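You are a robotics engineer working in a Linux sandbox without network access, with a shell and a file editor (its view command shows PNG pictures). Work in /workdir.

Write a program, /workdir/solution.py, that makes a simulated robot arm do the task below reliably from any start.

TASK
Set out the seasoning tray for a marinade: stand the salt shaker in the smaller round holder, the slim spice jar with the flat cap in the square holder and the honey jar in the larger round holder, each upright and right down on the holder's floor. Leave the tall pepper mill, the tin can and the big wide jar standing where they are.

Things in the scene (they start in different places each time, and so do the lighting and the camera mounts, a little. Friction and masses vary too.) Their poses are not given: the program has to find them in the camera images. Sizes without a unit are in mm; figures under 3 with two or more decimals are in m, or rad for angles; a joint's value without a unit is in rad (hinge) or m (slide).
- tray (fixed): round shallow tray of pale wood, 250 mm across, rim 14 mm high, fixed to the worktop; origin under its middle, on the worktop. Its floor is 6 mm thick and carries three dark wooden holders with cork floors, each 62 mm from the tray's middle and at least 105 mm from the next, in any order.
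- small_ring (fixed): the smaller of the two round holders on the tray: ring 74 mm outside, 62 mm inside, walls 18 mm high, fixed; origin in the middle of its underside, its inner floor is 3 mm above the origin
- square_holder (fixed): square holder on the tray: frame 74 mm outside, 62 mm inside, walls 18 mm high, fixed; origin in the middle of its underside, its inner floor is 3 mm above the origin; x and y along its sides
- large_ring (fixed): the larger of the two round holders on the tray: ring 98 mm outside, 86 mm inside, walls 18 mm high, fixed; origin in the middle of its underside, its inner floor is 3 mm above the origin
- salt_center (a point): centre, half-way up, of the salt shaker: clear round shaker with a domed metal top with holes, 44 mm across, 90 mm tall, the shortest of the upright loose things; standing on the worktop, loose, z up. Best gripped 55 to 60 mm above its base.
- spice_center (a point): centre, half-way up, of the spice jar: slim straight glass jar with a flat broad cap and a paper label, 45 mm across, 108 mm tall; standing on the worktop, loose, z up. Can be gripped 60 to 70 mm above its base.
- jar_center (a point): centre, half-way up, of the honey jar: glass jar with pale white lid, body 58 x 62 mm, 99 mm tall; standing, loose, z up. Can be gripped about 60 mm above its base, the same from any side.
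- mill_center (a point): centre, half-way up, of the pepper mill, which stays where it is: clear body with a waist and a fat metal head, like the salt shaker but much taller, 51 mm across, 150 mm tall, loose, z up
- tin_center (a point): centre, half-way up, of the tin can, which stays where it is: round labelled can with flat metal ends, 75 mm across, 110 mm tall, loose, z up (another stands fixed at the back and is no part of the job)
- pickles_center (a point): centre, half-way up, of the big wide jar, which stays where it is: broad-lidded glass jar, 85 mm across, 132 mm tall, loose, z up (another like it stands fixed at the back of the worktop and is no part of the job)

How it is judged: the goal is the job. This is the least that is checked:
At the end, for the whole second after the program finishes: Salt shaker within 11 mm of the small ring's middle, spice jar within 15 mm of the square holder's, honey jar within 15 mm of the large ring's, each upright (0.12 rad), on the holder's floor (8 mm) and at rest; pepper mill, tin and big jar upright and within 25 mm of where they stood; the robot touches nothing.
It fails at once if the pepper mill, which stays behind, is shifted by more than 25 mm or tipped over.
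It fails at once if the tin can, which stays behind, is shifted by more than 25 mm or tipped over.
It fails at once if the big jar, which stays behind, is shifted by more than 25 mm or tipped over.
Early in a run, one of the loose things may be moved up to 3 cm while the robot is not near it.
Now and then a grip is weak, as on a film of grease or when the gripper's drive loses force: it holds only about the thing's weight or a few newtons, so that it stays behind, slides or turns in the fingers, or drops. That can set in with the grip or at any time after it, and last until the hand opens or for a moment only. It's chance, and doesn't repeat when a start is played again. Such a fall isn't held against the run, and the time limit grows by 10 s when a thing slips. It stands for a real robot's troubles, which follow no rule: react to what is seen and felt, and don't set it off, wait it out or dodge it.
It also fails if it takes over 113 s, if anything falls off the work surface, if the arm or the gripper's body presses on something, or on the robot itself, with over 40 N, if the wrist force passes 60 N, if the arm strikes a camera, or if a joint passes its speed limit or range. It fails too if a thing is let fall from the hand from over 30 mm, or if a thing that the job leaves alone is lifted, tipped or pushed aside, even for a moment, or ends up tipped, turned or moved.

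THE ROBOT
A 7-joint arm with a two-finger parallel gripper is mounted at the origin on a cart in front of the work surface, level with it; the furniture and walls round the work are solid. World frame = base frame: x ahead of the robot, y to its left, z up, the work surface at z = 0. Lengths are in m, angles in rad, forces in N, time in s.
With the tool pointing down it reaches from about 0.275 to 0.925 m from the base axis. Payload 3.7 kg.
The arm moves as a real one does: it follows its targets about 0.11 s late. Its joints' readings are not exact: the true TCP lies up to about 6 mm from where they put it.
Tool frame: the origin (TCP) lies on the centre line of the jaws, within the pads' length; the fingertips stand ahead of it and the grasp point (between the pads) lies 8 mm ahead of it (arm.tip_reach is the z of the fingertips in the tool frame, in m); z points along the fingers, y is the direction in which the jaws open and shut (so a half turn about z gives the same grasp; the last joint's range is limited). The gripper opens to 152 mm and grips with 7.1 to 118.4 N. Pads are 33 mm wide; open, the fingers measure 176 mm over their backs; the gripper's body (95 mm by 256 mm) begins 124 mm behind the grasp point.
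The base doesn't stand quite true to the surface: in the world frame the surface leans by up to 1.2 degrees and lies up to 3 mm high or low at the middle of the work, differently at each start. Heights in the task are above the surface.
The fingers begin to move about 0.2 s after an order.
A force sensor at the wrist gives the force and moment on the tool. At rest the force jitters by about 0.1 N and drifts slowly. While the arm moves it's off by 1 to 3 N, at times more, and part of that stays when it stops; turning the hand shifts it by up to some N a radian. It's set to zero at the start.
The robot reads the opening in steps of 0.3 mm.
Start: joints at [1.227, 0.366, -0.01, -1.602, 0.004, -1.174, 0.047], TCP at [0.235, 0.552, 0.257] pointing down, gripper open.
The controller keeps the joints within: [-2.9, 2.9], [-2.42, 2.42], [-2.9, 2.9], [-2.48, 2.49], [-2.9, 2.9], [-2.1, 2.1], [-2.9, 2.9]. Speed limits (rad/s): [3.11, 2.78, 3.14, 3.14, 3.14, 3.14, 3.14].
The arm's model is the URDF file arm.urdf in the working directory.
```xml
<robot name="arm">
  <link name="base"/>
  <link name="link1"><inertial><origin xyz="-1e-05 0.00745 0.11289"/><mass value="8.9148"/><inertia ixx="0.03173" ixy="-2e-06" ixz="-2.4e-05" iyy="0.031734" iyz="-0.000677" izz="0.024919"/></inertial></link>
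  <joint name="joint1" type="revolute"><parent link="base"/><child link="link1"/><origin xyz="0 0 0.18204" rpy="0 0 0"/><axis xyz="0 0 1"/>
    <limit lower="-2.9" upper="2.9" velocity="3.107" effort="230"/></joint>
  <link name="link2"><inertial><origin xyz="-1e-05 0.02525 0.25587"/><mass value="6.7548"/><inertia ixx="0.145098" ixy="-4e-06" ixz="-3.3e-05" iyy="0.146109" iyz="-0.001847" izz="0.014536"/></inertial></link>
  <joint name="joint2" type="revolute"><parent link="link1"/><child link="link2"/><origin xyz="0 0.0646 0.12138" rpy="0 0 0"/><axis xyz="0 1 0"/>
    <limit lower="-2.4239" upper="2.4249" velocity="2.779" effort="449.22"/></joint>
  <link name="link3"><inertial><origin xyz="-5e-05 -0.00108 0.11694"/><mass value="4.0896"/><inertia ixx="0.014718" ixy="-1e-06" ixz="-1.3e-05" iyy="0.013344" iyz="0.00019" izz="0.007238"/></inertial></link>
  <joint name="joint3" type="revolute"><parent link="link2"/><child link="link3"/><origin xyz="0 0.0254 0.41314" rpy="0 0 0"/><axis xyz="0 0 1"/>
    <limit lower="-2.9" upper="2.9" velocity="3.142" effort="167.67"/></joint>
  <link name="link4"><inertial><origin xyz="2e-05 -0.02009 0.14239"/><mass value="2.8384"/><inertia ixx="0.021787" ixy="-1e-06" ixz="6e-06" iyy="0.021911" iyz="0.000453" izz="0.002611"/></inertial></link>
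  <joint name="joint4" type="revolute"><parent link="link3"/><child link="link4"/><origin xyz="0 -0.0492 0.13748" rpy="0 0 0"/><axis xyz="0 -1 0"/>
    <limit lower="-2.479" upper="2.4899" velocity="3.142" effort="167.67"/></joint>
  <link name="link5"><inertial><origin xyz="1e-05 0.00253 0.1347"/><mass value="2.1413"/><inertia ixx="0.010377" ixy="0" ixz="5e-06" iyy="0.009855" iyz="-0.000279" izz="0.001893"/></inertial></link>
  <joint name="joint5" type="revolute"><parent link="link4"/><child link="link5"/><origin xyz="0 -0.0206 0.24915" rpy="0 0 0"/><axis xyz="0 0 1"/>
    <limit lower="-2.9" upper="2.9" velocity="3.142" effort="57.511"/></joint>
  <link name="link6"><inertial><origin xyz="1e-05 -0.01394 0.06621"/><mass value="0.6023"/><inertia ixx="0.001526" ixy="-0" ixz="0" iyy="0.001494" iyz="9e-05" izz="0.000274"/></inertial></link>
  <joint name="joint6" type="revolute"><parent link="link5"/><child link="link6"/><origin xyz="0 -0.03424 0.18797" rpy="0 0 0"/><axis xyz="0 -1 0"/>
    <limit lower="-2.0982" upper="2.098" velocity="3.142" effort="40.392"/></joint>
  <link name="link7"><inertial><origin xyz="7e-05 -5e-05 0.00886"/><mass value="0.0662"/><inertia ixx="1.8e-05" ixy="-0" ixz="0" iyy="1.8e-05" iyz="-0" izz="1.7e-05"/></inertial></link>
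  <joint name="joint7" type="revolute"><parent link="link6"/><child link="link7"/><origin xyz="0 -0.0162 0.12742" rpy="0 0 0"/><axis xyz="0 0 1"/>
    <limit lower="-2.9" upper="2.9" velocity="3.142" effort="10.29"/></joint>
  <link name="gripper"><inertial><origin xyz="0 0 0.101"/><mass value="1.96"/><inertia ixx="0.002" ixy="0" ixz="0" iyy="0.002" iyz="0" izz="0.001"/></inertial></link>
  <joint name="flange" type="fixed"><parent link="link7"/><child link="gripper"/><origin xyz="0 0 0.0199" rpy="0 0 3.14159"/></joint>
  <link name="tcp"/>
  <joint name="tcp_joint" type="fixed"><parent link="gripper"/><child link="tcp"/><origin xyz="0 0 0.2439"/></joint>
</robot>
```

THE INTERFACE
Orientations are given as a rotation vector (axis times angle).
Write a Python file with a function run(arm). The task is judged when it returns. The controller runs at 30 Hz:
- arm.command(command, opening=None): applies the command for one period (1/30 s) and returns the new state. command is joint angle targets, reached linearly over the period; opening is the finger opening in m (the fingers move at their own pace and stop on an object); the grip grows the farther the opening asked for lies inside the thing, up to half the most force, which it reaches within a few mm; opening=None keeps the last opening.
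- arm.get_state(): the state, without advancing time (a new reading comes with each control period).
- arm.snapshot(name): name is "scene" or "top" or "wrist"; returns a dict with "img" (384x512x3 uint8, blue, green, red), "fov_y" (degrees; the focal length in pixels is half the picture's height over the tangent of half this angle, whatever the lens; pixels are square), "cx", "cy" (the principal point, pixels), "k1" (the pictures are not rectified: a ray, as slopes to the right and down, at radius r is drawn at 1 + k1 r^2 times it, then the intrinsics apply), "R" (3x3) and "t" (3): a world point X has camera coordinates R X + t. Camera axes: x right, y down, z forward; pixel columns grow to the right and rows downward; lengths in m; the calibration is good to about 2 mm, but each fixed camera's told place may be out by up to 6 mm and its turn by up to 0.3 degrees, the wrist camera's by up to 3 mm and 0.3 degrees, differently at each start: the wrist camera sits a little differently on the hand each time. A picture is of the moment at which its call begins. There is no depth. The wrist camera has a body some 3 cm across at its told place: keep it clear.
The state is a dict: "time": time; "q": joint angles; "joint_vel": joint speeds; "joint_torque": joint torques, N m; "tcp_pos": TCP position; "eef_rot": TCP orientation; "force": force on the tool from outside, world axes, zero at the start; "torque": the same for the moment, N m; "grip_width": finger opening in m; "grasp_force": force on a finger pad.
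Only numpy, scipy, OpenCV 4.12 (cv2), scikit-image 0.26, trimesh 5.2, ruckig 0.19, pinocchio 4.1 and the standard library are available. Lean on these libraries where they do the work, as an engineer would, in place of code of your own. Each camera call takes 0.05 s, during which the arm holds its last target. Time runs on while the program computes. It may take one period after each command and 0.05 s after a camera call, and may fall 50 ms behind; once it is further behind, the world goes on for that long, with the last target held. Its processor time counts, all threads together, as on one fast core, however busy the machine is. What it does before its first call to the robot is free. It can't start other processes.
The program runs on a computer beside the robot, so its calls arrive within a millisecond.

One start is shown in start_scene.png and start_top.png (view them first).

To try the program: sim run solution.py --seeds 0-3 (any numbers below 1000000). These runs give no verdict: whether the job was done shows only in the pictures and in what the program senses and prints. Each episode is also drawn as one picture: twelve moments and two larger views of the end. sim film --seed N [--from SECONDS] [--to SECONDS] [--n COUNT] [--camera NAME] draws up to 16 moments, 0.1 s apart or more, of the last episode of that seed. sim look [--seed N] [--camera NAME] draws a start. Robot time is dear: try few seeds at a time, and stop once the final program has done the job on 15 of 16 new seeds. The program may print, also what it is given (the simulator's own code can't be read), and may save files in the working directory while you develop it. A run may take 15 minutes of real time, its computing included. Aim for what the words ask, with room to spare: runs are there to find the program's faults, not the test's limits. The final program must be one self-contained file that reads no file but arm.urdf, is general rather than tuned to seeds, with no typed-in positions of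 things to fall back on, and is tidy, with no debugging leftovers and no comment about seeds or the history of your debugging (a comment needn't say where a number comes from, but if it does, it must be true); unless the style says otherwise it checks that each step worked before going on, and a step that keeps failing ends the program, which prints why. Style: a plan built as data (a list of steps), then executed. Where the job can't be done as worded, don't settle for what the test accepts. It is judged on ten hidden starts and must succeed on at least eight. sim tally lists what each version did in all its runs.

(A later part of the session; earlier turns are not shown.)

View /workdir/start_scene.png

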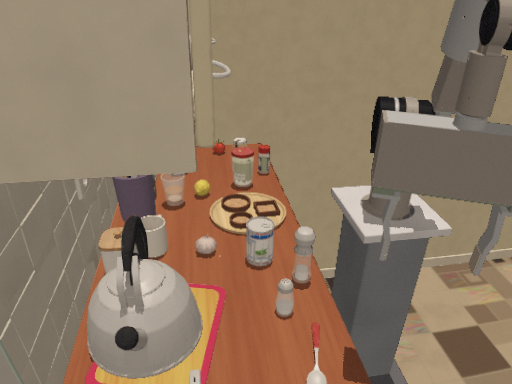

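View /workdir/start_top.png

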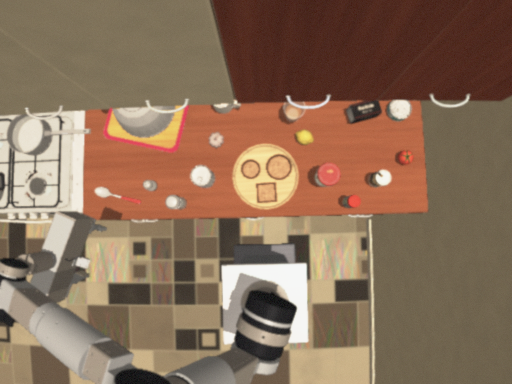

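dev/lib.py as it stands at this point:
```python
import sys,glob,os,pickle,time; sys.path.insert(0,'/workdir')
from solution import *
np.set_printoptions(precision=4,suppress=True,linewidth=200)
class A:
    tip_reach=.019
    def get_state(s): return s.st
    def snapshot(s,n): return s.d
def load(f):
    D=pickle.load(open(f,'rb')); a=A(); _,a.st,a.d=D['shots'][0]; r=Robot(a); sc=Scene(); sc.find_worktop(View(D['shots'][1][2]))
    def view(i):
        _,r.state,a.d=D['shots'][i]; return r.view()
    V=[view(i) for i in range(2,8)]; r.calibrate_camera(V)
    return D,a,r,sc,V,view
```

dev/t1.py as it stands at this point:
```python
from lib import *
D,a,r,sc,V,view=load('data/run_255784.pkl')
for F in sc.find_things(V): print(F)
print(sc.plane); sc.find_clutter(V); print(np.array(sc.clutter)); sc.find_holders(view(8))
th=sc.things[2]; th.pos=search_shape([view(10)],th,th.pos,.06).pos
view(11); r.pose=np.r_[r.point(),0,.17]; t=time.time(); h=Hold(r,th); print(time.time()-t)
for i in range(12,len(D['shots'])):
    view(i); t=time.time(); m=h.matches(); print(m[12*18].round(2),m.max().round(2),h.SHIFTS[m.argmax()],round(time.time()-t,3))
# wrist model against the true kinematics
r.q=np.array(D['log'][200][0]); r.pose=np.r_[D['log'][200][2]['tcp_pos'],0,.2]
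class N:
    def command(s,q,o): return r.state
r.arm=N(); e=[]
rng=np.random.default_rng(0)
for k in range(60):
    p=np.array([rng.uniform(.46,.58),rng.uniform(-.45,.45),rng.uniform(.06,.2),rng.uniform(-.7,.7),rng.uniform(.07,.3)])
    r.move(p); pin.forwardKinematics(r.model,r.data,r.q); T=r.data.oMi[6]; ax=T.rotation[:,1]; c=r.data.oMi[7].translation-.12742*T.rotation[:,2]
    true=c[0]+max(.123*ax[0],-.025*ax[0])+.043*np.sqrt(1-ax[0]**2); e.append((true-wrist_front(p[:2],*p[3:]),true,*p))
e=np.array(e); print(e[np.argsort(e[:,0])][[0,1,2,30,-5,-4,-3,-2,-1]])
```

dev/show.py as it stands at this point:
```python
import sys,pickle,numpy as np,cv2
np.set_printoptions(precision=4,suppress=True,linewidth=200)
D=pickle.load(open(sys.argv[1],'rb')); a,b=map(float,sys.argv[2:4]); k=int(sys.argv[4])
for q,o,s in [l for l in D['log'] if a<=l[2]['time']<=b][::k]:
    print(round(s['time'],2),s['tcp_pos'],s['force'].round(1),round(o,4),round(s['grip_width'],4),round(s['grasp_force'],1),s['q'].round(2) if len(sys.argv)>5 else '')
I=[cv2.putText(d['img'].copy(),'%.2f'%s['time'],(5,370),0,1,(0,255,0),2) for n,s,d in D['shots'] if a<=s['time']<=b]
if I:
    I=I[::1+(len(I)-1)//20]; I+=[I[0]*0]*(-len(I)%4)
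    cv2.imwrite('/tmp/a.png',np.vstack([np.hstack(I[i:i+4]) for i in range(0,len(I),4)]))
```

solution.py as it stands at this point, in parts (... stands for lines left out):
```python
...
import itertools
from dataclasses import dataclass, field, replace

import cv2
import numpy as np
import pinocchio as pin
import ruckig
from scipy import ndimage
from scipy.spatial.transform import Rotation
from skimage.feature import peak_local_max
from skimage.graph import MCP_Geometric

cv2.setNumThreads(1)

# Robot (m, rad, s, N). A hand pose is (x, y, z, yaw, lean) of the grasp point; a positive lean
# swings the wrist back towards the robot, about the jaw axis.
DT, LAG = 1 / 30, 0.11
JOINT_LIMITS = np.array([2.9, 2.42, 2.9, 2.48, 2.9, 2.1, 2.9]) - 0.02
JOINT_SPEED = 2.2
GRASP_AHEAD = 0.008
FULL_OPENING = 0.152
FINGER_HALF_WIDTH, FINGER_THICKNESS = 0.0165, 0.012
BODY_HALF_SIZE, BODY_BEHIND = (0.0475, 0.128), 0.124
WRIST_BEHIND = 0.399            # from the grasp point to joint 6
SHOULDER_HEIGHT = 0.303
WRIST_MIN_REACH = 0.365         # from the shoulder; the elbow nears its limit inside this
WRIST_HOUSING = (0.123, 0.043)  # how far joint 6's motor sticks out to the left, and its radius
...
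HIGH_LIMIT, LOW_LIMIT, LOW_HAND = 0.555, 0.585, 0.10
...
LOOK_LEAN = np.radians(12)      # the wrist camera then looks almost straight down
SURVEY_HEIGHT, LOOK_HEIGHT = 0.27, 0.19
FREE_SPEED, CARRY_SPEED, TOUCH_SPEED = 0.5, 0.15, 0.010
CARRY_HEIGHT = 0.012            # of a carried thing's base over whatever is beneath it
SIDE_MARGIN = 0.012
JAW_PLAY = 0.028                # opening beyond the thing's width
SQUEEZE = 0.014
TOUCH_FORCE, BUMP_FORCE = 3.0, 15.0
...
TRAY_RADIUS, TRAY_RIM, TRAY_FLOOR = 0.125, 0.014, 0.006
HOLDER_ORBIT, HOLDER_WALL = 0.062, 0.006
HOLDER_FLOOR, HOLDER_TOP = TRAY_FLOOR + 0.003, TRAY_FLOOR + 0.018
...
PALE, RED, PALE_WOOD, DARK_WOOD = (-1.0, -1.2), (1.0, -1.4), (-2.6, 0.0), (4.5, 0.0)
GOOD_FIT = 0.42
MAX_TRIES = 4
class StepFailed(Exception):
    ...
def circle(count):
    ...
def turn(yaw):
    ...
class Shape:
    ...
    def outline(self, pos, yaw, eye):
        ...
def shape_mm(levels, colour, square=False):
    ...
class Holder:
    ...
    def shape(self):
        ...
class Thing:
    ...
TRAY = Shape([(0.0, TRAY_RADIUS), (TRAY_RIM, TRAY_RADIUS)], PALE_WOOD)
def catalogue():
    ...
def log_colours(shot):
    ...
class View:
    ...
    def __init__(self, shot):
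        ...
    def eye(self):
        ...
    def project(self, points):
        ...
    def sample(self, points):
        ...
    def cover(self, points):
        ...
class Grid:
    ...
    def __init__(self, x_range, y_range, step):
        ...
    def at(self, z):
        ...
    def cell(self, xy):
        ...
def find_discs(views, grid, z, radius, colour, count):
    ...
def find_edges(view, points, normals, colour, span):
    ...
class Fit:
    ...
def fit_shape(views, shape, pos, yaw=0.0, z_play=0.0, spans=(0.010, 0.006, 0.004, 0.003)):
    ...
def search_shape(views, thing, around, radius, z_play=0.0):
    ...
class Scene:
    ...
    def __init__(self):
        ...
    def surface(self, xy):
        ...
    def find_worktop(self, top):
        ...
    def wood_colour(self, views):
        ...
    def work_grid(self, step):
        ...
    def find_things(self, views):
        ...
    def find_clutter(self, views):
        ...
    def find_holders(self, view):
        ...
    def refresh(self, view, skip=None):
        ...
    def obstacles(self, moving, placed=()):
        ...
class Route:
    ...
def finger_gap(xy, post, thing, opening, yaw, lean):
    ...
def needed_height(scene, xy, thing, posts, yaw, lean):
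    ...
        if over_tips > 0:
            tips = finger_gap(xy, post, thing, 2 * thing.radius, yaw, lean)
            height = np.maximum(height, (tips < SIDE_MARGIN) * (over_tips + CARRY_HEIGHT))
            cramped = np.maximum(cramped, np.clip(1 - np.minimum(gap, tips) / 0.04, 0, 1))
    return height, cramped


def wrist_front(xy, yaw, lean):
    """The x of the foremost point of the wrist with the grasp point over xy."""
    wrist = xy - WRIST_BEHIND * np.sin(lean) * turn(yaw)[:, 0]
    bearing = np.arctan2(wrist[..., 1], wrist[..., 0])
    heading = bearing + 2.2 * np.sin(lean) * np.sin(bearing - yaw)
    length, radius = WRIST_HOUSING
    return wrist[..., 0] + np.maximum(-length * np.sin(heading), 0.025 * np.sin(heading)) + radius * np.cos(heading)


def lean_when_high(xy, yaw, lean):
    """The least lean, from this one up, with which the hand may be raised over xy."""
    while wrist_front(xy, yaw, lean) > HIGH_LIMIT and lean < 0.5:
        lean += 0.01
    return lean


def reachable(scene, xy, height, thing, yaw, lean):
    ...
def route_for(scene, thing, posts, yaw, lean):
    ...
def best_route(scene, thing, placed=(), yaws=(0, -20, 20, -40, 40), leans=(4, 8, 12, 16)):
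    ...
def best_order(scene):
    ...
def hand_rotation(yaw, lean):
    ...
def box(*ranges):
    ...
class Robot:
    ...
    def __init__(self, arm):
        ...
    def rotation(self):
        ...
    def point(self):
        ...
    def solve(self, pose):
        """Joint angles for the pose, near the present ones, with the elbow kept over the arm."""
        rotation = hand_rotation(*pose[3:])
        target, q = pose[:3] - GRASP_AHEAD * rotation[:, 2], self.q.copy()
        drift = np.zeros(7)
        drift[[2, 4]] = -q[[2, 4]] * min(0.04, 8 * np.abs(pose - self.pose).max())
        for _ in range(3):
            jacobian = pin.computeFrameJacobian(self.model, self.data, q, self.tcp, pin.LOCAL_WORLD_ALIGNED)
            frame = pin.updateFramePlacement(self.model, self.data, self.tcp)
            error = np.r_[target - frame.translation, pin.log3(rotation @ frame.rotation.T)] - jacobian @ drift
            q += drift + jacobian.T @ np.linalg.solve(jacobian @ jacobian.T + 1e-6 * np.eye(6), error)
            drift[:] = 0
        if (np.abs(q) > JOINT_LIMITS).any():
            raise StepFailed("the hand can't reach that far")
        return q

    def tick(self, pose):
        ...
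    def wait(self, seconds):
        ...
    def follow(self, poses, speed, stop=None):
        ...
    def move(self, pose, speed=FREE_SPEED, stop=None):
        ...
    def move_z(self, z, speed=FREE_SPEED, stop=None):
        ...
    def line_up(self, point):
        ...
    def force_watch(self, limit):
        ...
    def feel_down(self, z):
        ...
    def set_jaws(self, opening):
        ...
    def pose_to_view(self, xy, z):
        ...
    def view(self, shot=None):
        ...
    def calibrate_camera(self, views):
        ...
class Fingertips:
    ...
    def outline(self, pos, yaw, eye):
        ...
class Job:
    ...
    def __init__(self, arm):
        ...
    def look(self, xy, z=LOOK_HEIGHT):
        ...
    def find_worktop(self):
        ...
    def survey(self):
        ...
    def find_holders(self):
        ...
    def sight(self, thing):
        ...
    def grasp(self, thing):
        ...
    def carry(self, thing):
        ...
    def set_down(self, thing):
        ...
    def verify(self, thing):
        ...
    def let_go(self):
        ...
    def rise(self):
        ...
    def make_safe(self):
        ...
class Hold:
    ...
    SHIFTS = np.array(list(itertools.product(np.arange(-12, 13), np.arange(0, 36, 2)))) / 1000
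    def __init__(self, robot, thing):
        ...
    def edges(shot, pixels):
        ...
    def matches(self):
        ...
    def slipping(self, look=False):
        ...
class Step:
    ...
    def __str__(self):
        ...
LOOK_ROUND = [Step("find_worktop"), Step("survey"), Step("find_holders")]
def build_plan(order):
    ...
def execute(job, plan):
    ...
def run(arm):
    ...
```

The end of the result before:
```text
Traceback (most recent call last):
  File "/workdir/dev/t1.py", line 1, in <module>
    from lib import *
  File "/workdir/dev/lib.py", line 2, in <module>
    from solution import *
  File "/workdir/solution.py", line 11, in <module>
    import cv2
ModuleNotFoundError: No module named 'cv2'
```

```bash
cd /workdir; python3 dev/t1.py
```

```text
Fit(pos=array([0.4374, 0.6126, 0.0017]), yaw=np.float64(4.45501368353097e-15), score=0.5605122129535325, views=np.float64(1.648936170212766))
Fit(pos=array([0.4668, 0.4263, 0.0004]), yaw=np.float64(7.998462399187946e-16), score=0.9418738330011543, views=np.float64(2.1578947368421053))
Fit(pos=array([ 0.4665, -0.4258, -0.0015]), yaw=np.float64(1.4731891829280233e-14), score=0.6366595728385235, views=np.float64(2.4597701149425286))
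Fit(pos=array([ 0.4841, -0.2351, -0.0044]), yaw=np.float64(5.5857223867471636e-15), score=0.5794929317002767, views=np.float64(3.354166666666667))
Fit(pos=array([0.4888, 0.2169, 0.0022]), yaw=np.float64(-4.0981131322221345e-15), score=0.8421151139972974, views=np.float64(3.5221153846153843))
Fit(pos=array([ 0.3848, -0.3203, -0.0092]), yaw=np.float64(-8.363649441054211e-15), score=0.6013458186664218, views=np.float64(2.76))
[-0.0096  0.0156  0.0071]
[[ 0.644   0.398   0.0346  0.0719]
 [ 0.626  -0.166   0.029   0.0584]
 [ 0.62    0.168   0.025   0.0488]
 [ 0.644   0.44    0.0239  0.0461]
 [ 0.622   0.356   0.0231  0.0442]
 [ 0.358  -0.64    0.015   0.0248]
 [ 0.378   0.316   0.0147  0.024 ]
 [ 0.528  -0.538   0.013   0.02  ]
 [ 0.59    0.344   0.013   0.02  ]
 [ 0.6     0.39    0.0119  0.0175]
 [ 0.616   0.452   0.0119  0.0175]
 [ 0.62    0.468   0.0119  0.0175]
 [ 0.624   0.484   0.0119  0.0175]
 [ 0.628   0.498   0.0119  0.0175]
 [ 0.6     0.33    0.0115  0.0164]
 [ 0.4     0.478   0.0112  0.0158]
 [ 0.542  -0.534   0.0112  0.0158]
 [ 0.592   0.36    0.0112  0.0158]
 [ 0.596   0.372   0.0112  0.0158]
 [ 0.608   0.42    0.0112  0.0158]
 [ 0.612   0.436   0.0112  0.0158]
 [ 0.404   0.492   0.011   0.0152]
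 [ 0.52   -0.556   0.011   0.0152]
 [ 0.63    0.512   0.011   0.0152]
 [ 0.408   0.506   0.0102  0.0133]
 [ 0.602   0.404   0.0102  0.0133]
 [ 0.382   0.334   0.0093  0.012 ]
 [ 0.412   0.522   0.0093  0.012 ]
 [ 0.614   0.322   0.0093  0.012 ]
 [ 0.416   0.536   0.009   0.012 ]
 [ 0.626   0.318   0.009   0.012 ]
 [ 0.632   0.524   0.009   0.012 ]
 [ 0.636   0.316   0.009   0.012 ]
 [ 0.638   0.332   0.009   0.012 ]
 [ 0.418   0.546   0.0087  0.012 ]
 [ 0.634   0.538   0.0087  0.012 ]
 [ 0.422   0.556   0.0075  0.012 ]
 [ 0.424   0.564   0.0075  0.012 ]
 [ 0.54   -0.556   0.0075  0.012 ]
 [ 0.562  -0.548   0.0075  0.012 ]
 [ 0.376  -0.64    0.007   0.012 ]
 [ 0.384  -0.64    0.007   0.012 ]
 [ 0.392  -0.64    0.007   0.012 ]
 [ 0.4    -0.64    0.007   0.012 ]
 [ 0.408  -0.64    0.007   0.012 ]
 [ 0.416  -0.64    0.007   0.012 ]
 [ 0.424  -0.64    0.007   0.012 ]
 [ 0.426   0.572   0.007   0.012 ]
 [ 0.432  -0.64    0.007   0.012 ]
 [ 0.44   -0.64    0.007   0.012 ]
 [ 0.448  -0.64    0.007   0.012 ]
 [ 0.456  -0.64    0.007   0.012 ]
 [ 0.464  -0.64    0.007   0.012 ]
 [ 0.472  -0.64    0.007   0.012 ]
 [ 0.48   -0.64    0.007   0.012 ]
 [ 0.488  -0.64    0.007   0.012 ]
 [ 0.496  -0.64    0.007   0.012 ]
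 [ 0.504  -0.64    0.007   0.012 ]
 [ 0.512  -0.64    0.007   0.012 ]
 [ 0.52   -0.64    0.007   0.012 ]
 [ 0.528  -0.64    0.007   0.012 ]
 [ 0.536  -0.64    0.007   0.012 ]
 [ 0.542  -0.582   0.007   0.012 ]
 [ 0.544  -0.64    0.007   0.012 ]
 [ 0.55   -0.566   0.007   0.012 ]
 [ 0.552  -0.64    0.007   0.012 ]
 [ 0.558  -0.56    0.007   0.012 ]
 [ 0.56   -0.64    0.007   0.012 ]
 [ 0.568  -0.64    0.007   0.012 ]
 [ 0.576  -0.64    0.007   0.012 ]
 [ 0.584  -0.64    0.007   0.012 ]
 [ 0.592  -0.64    0.007   0.012 ]
 [ 0.6    -0.64    0.007   0.012 ]
 [ 0.608  -0.64    0.007   0.012 ]
 [ 0.616  -0.64    0.007   0.012 ]
 [ 0.634   0.468   0.007   0.012 ]
 [ 0.636   0.548   0.007   0.012 ]
 [ 0.636   0.556   0.007   0.012 ]
 [ 0.64    0.142   0.007   0.012 ]]
0.022099733352661133
1.0 1.0 [0. 0.] 0.011
0.99 0.99 [0. 0.] 0.011
0.96 0.96 [0. 0.] 0.012
0.96 0.96 [0. 0.] 0.011
0.96 0.96 [0. 0.] 0.011
0.95 0.95 [0. 0.] 0.012
0.95 0.95 [0. 0.] 0.011
0.96 0.96 [0. 0.] 0.012
0.95 0.95 [0. 0.] 0.011
0.96 0.96 [0. 0.] 0.011
0.96 0.96 [0. 0.] 0.011
0.93 0.93 [0. 0.] 0.011
[[-0.0276  0.4998  0.4972 -0.0127  0.1845  0.6077  0.1523]
 [-0.0268  0.5153  0.5057 -0.0632  0.1284  0.667   0.2484]
 [-0.0222  0.5556  0.5453 -0.0357  0.131   0.4055  0.0913]
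 [-0.0019  0.4911  0.478  -0.0447  0.1715 -0.3771  0.082 ]
 [ 0.0053  0.4228  0.482   0.4167  0.1721 -0.0262  0.2571]
 [ 0.0057  0.5819  0.5698 -0.3353  0.0703 -0.6015  0.2698]
 [ 0.0085  0.562   0.5668 -0.2456  0.1472 -0.5824  0.2615]
 [ 0.0136  0.4477  0.5013  0.4454  0.1042 -0.4442  0.2724]
 [ 0.0435  0.556   0.5364 -0.2072  0.0657 -0.6769  0.2571]]
```

```bash
cd /workdir; cat > dev/ed.py <<'E'
s=open('/workdir/solution.py').read()
def rep(a,b):
    global s
    assert s.count(a)==1,(s.count(a),a); s=s.replace(a,b)
def between(a,b,new):
    global s
    i=s.index(a); j=s.index(b,i); s=s[:i]+new+s[j:]
def save(): open('/workdir/solution.py','w').write(s)
E
python3 - <<'E'
exec(open('dev/ed.py').read())
between("def wrist_front(","def lean_when_high(",'''def wrist_place(xy, yaw, lean):
    """The wrist's position and the forearm's heading with the grasp point over xy.

    The arm's spare joint is spent on the heading: right of the robot it is turned towards straight
    ahead, or joint 6's motor would stick out towards the cupboards.
    """
    wrist = xy - WRIST_BEHIND * np.sin(lean) * turn(yaw)[:, 0]
    bearing = np.arctan2(wrist[..., 1], wrist[..., 0])
    return wrist, 0.7 * bearing + 0.3 * (np.hypot(bearing, 0.2) - 0.2)


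def wrist_front(xy, yaw, lean):
    """The x of the foremost point of the wrist."""
    wrist, heading = wrist_place(xy, yaw, lean)
    length, radius = WRIST_HOUSING
    return wrist[..., 0] + length * np.maximum(-np.sin(heading), 0) + radius


''')
between("        drift = np.zeros(7)","        if (np.abs(q) > JOINT_LIMITS)",'''        q[6] = wrist_place(pose[:2], *pose[3:])[1] - pose[3]
        for _ in range(3):
            jacobian = pin.computeFrameJacobian(self.model, self.data, q, self.tcp, pin.LOCAL_WORLD_ALIGNED)[:, :6]
            frame = pin.updateFramePlacement(self.model, self.data, self.tcp)
            error = np.r_[target - frame.translation, pin.log3(rotation @ frame.rotation.T)]
            q[:6] += np.linalg.solve(jacobian.T @ jacobian + 1e-7 * np.eye(6), jacobian.T @ error)
''')
rep("near the present ones, with the elbow kept over the arm.","near the present ones.")
save()
E
cat > dev/t2.py <<'E'
from lib import *
D,a,r,sc,V,view=load('data/run_255784.pkl')
class N:
    tip_reach=.019
    def command(s,q,o): s.Q.append(q); return r.state
r.arm=n=N(); n.Q=[r.q.copy()]; e=[]
rng=np.random.default_rng(0)
for y in np.linspace(.49,-.45,6): r.move(r.pose_to_view(np.array([.386,y]),.27)); print(r.q.round(2))
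print(np.abs(np.diff(n.Q,axis=0)).max(0)*30,len(n.Q)/30, n.Q[1]-n.Q[0])
for k in range(600):
    p=np.array([rng.uniform(.36,.58),rng.uniform(-.48,.48),rng.uniform(.06,.2),rng.uniform(-.7,.7),rng.uniform(.07,.3)])
    if not reachable(sc,p[:2],0,sc.things[0],*p[3:]): continue
    try: r.move(np.r_[r.pose[:2],.2,r.pose[3:]]); r.move(np.r_[p[:2],.2,p[3:]]);r.move(p)
    except StepFailed: print('lim',p,r.q); continue
    pin.forwardKinematics(r.model,r.data,r.q); T=r.data.oMi[6]; ax=T.rotation[:,1]; c=r.data.oMi[7].translation-.12742*T.rotation[:,2]
    true=c[0]+max(.123*ax[0],-.025*ax[0])+.043*np.sqrt(1-ax[0]**2); e.append((true-wrist_front(p[:2],*p[3:]),true,*p,*r.data.oMi[4].translation))
e=np.array(e); print(e.min(0),e.max(0),sep='\n'); print(np.min(n.Q,0),np.max(n.Q,0),np.abs(np.diff(n.Q,axis=0)).max(0)*30,sep='\n')
cv2.imwrite('/tmp/a.png',np.vstack([np.hstack([D['shots'][i][2]['img'] for i in range(k,k+3)]) for k in (2,5)]))
for th in sc.things:
    print(th.name,[(F.pos.round(3),round(F.score,2),round(F.views,1)) for F in [fit_shape(V,th.shape,np.r_[xy,0],z_play=.01) for xy in find_discs(V,sc.work_grid(.002),*th.head,th.shape.colour,5)]])
E
python3 dev/t2.py
```

View /tmp/a.png

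```text
[ 1.48  0.42 -0.51 -1.6   0.03 -1.06  1.01]
[ 1.71  0.27 -0.92 -1.88  0.08 -0.95  0.79]
[ 2.01  0.29 -1.54 -2.05  0.24 -0.91  0.37]
[ 1.75  0.21 -1.76 -2.08  0.26 -0.9  -0.14]
Traceback (most recent call last):
  File "/workdir/dev/t2.py", line 8, in <module>
    for y in np.linspace(.49,-.45,6): r.move(r.pose_to_view(np.array([.386,y]),.27)); print(r.q.round(2))
                                      ~~~~~~^^^^^^^^^^^^^^^^^^^^^^^^^^^^^^^^^^^^^^^^
  File "/workdir/solution.py", line 606, in move
    return self.follow([pose], speed, stop)
           ~~~~~~~~~~~^^^^^^^^^^^^^^^^^^^^^
  File "/workdir/solution.py", line 598, in follow
    self.tick(np.array([np.interp(out.new_position[0], run, column) for column in poses.T]))
    ~~~~~~~~~^^^^^^^^^^^^^^^^^^^^^^^^^^^^^^^^^^^^^^^^^^^^^^^^^^^^^^^^^^^^^^^^^^^^^^^^^^^^^^^
  File "/workdir/solution.py", line 577, in tick
    q = self.solve(pose)
  File "/workdir/solution.py", line 572, in solve
    raise StepFailed("the hand can't reach that far")
solution.StepFailed: the hand can't reach that far
```

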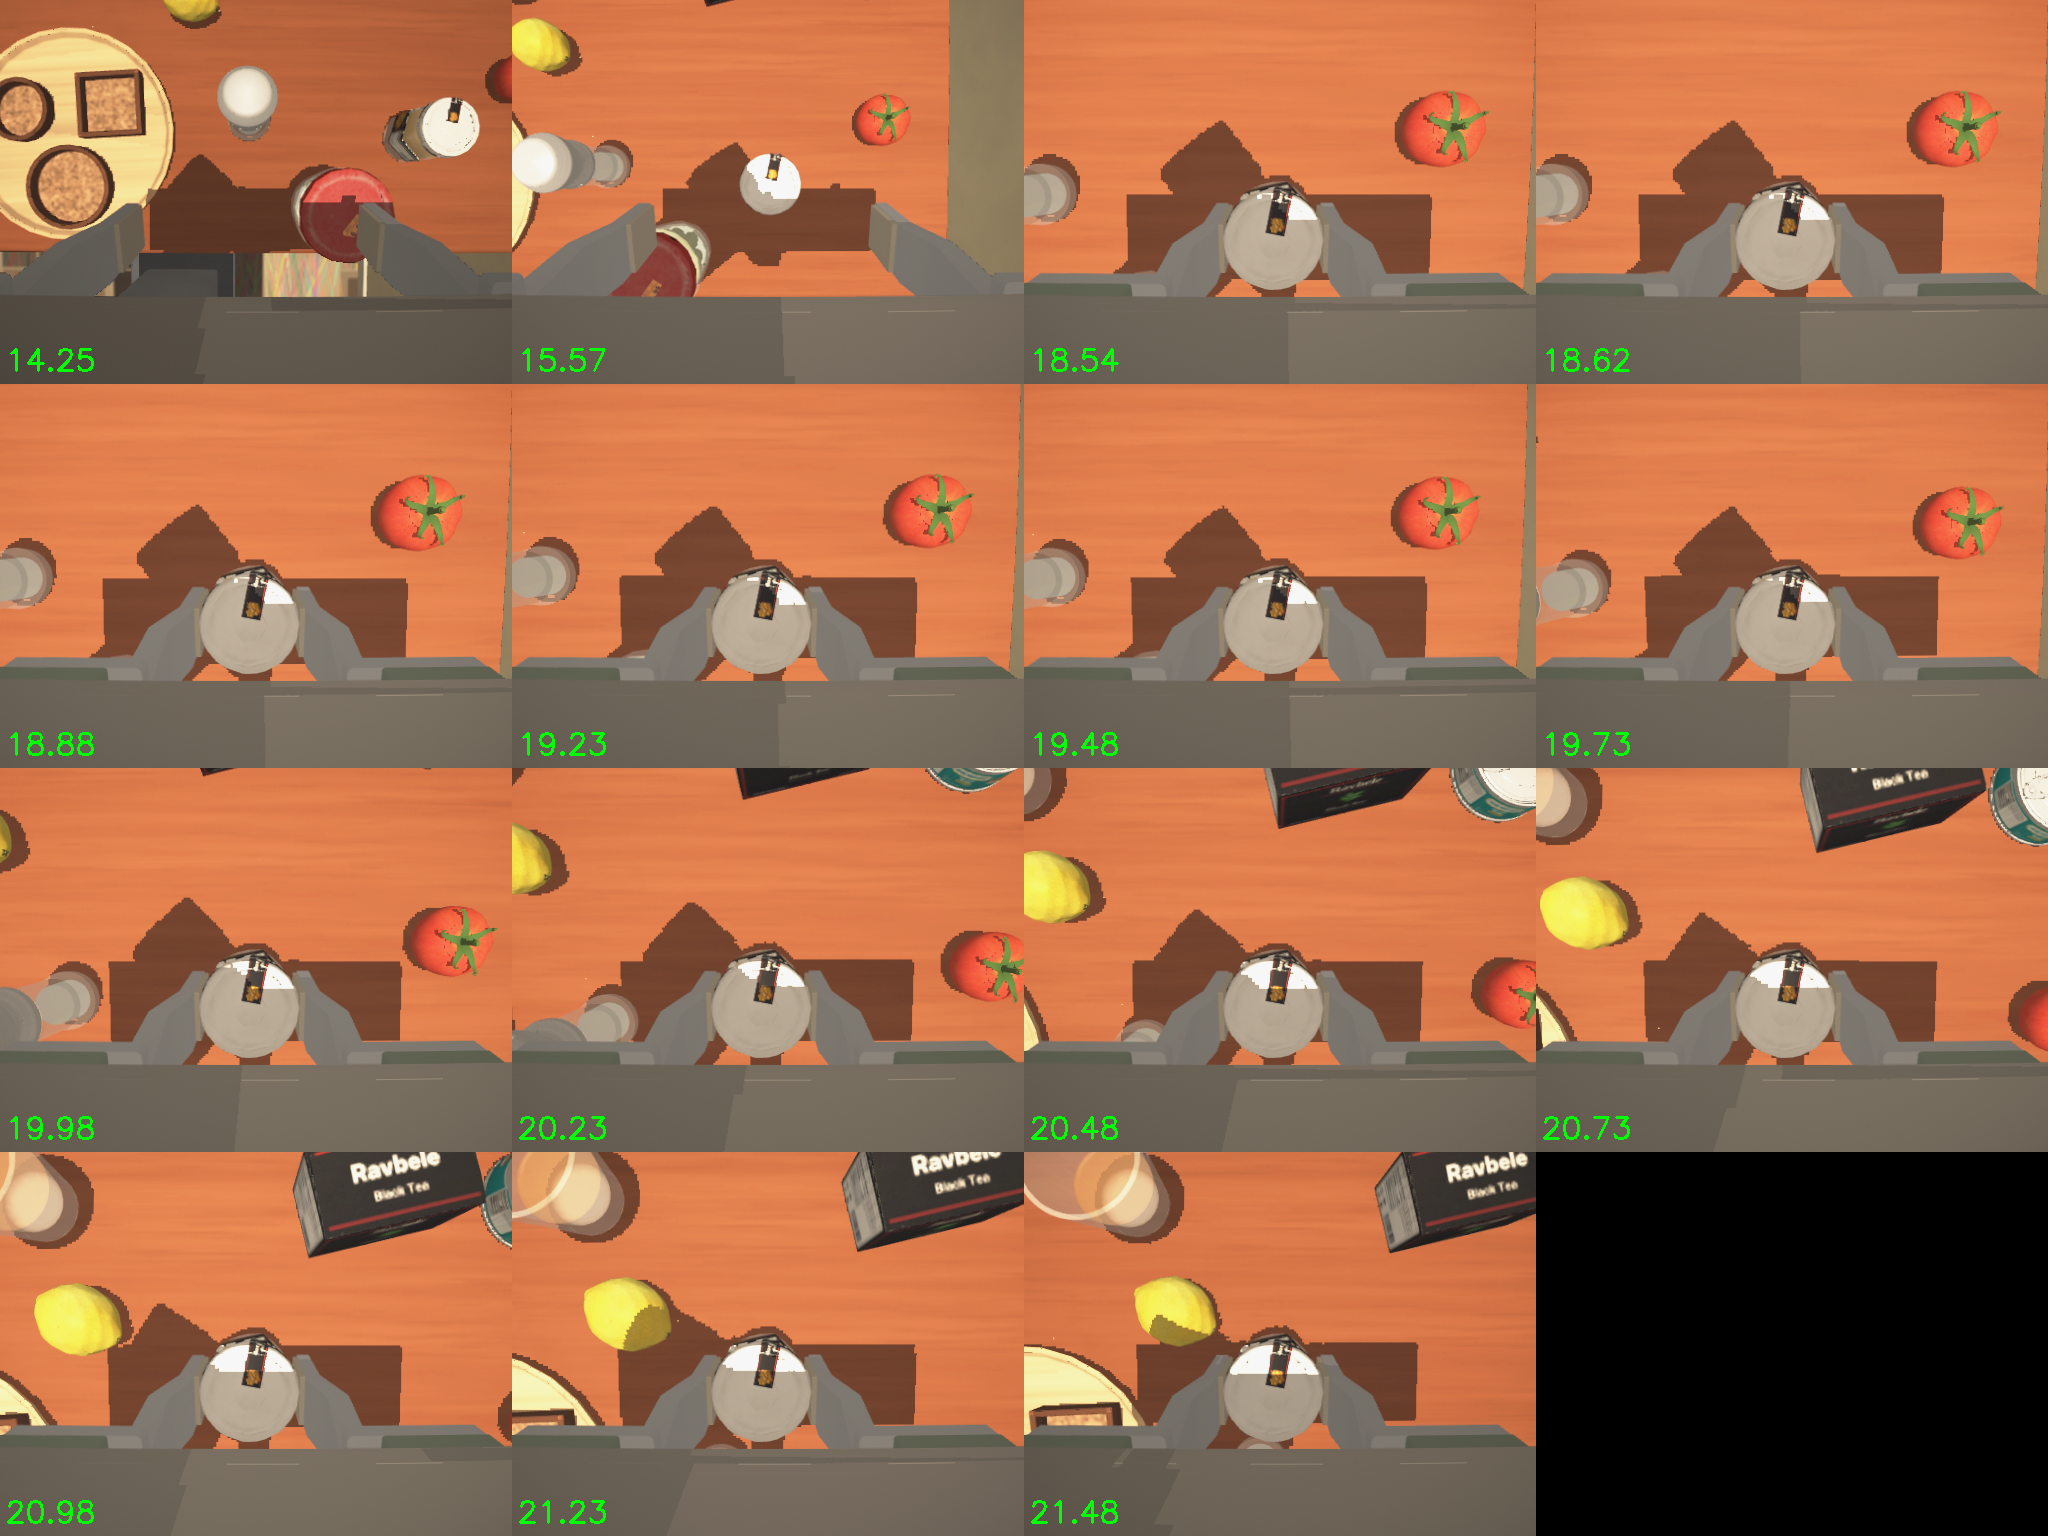

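```bash
cd /workdir; python3 - <<'E'
exec(open('dev/ed.py').read())
between("        q[6] = wrist_place","        if (np.abs(q) > JOINT_LIMITS)",'''        posture = np.r_[np.zeros(6), wrist_place(pose[:2], *pose[3:])[1] - pose[3]]
        for step in range(3):
            jacobian = pin.computeFrameJacobian(self.model, self.data, q, self.tcp, pin.LOCAL_WORLD_ALIGNED)
            frame = pin.updateFramePlacement(self.model, self.data, self.tcp)
            error = np.r_[target - frame.translation, pin.log3(rotation @ frame.rotation.T)]
            q += np.linalg.pinv(jacobian) @ error
            if step == 0:
                spare = null_space(jacobian)[:, 0]
                swing = (POSTURE_WEIGHTS * spare) @ (posture - q) / (POSTURE_WEIGHTS @ spare ** 2)
                allowed = min(0.03, 8 * np.abs(pose - self.pose).max())
                q += spare * np.clip(swing, -allowed, allowed)
''')
rep("JOINT_SPEED = 2.2\n","JOINT_SPEED = 2.2\nPOSTURE_WEIGHTS = np.array([0, 0, 0.15, 0, 0.05, 0, 1])\n")
rep("from scipy.spatial","from scipy.linalg import null_space\nfrom scipy.spatial")
save()
E
rm /tmp/a.png; python3 dev/t2.py
```

View /tmp/a.png

```text
[ 1.33  0.36 -0.29 -1.64 -0.1  -1.06  1.11]
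[ 1.1   0.06 -0.19 -1.99 -0.19 -0.97  1.01]
[ 0.53 -0.18 -0.01 -2.2  -0.13 -0.94  0.58]
[-0.07 -0.21 -0.06 -2.2   0.02 -0.94 -0.14]
[-0.46 -0.   -0.21 -2.01  0.16 -0.97 -0.75]
[-1.1   0.2   0.17 -1.78  0.16 -1.05 -1.01]
[1.141  0.6112 1.061  0.7244 0.4484 0.3069 1.7538] 5.9 [ 0.0011 -0.0008 -0.0014 -0.0013  0.0004  0.002  -0.0002]
[-0.0107  0.2865  0.3604 -0.4798  0.0606 -0.6995  0.0701 -0.0258 -0.3107  0.7245]
[0.0381 0.5953 0.5799 0.4773 0.1995 0.6958 0.2992 0.24   0.313  0.854 ]
[-1.6378 -0.2311 -0.8383 -2.449  -0.4894 -1.1737 -1.4972]
[ 1.4158  0.6551  0.8778 -1.4949  0.4301 -0.1994  1.7749]
[1.9648 0.8374 1.5561 1.0212 1.0723 1.0968 2.1993]
salt shaker [(array([0.437, 0.613, 0.002]), 0.56, np.float64(1.6)), (array([ 0.462, -0.441,  0.007]), 0.23, np.float64(2.3)), (array([0.389, 0.32 , 0.001]), 0.46, np.float64(2.8)), (array([ 0.472, -0.41 , -0.002]), 0.31, np.float64(2.6)), (array([ 0.598,  0.17 , -0.   ]), 0.11, np.float64(3.0))]
spice jar [(array([0.467, 0.426, 0.   ]), 0.94, np.float64(2.2)), (array([ 0.549,  0.35 , -0.001]), 0.09, np.float64(3.0)), (array([0.556, 0.416, 0.   ]), 0.09, np.float64(2.4)), (array([ 0.575,  0.262, -0.   ]), 0.06, np.float64(2.3)), (array([0.574, 0.303, 0.002]), 0.15, np.float64(2.3))]
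honey jar [(array([ 0.467, -0.426, -0.001]), 0.64, np.float64(2.5)), (array([ 0.49 , -0.233, -0.003]), 0.36, np.float64(3.5)), (array([ 0.597,  0.156, -0.001]), 0.06, np.float64(2.5)), (array([0.499, 0.217, 0.012]), 0.28, np.float64(3.6)), (array([ 0.42 ,  0.601, -0.   ]), 0.19, np.float64(1.6))]
pepper mill [(array([ 0.484, -0.235, -0.004]), 0.58, np.float64(3.4)), (array([ 0.459, -0.428, -0.003]), 0.35, np.float64(2.3)), (array([ 0.498,  0.21 , -0.018]), 0.17, np.float64(3.6)), (array([ 0.58 ,  0.155, -0.001]), 0.05, np.float64(2.8)), (array([ 0.436,  0.584, -0.   ]), 0.16, np.float64(1.7))]
tin can [(array([0.489, 0.217, 0.002]), 0.84, np.float64(3.5)), (array([0.575, 0.71 , 0.   ]), 0.04, np.float64(0.8)), (array([ 0.453, -0.42 , -0.003]), 0.19, np.float64(2.5)), (array([ 0.474, -0.232,  0.016]), 0.19, np.float64(3.4)), (array([ 0.388,  0.714, -0.   ]), 0.08, np.float64(0.9))]
big jar [(array([ 0.385, -0.32 , -0.009]), 0.6, np.float64(2.8)), (array([ 0.553,  0.235, -0.   ]), 0.05, np.float64(2.2)), (array([0.524, 0.362, 0.   ]), 0.07, np.float64(2.7)), (array([ 0.513,  0.321, -0.   ]), 0.06, np.float64(3.0)), (array([ 0.559,  0.469, -0.   ]), 0.04, np.float64(1.3))]
```

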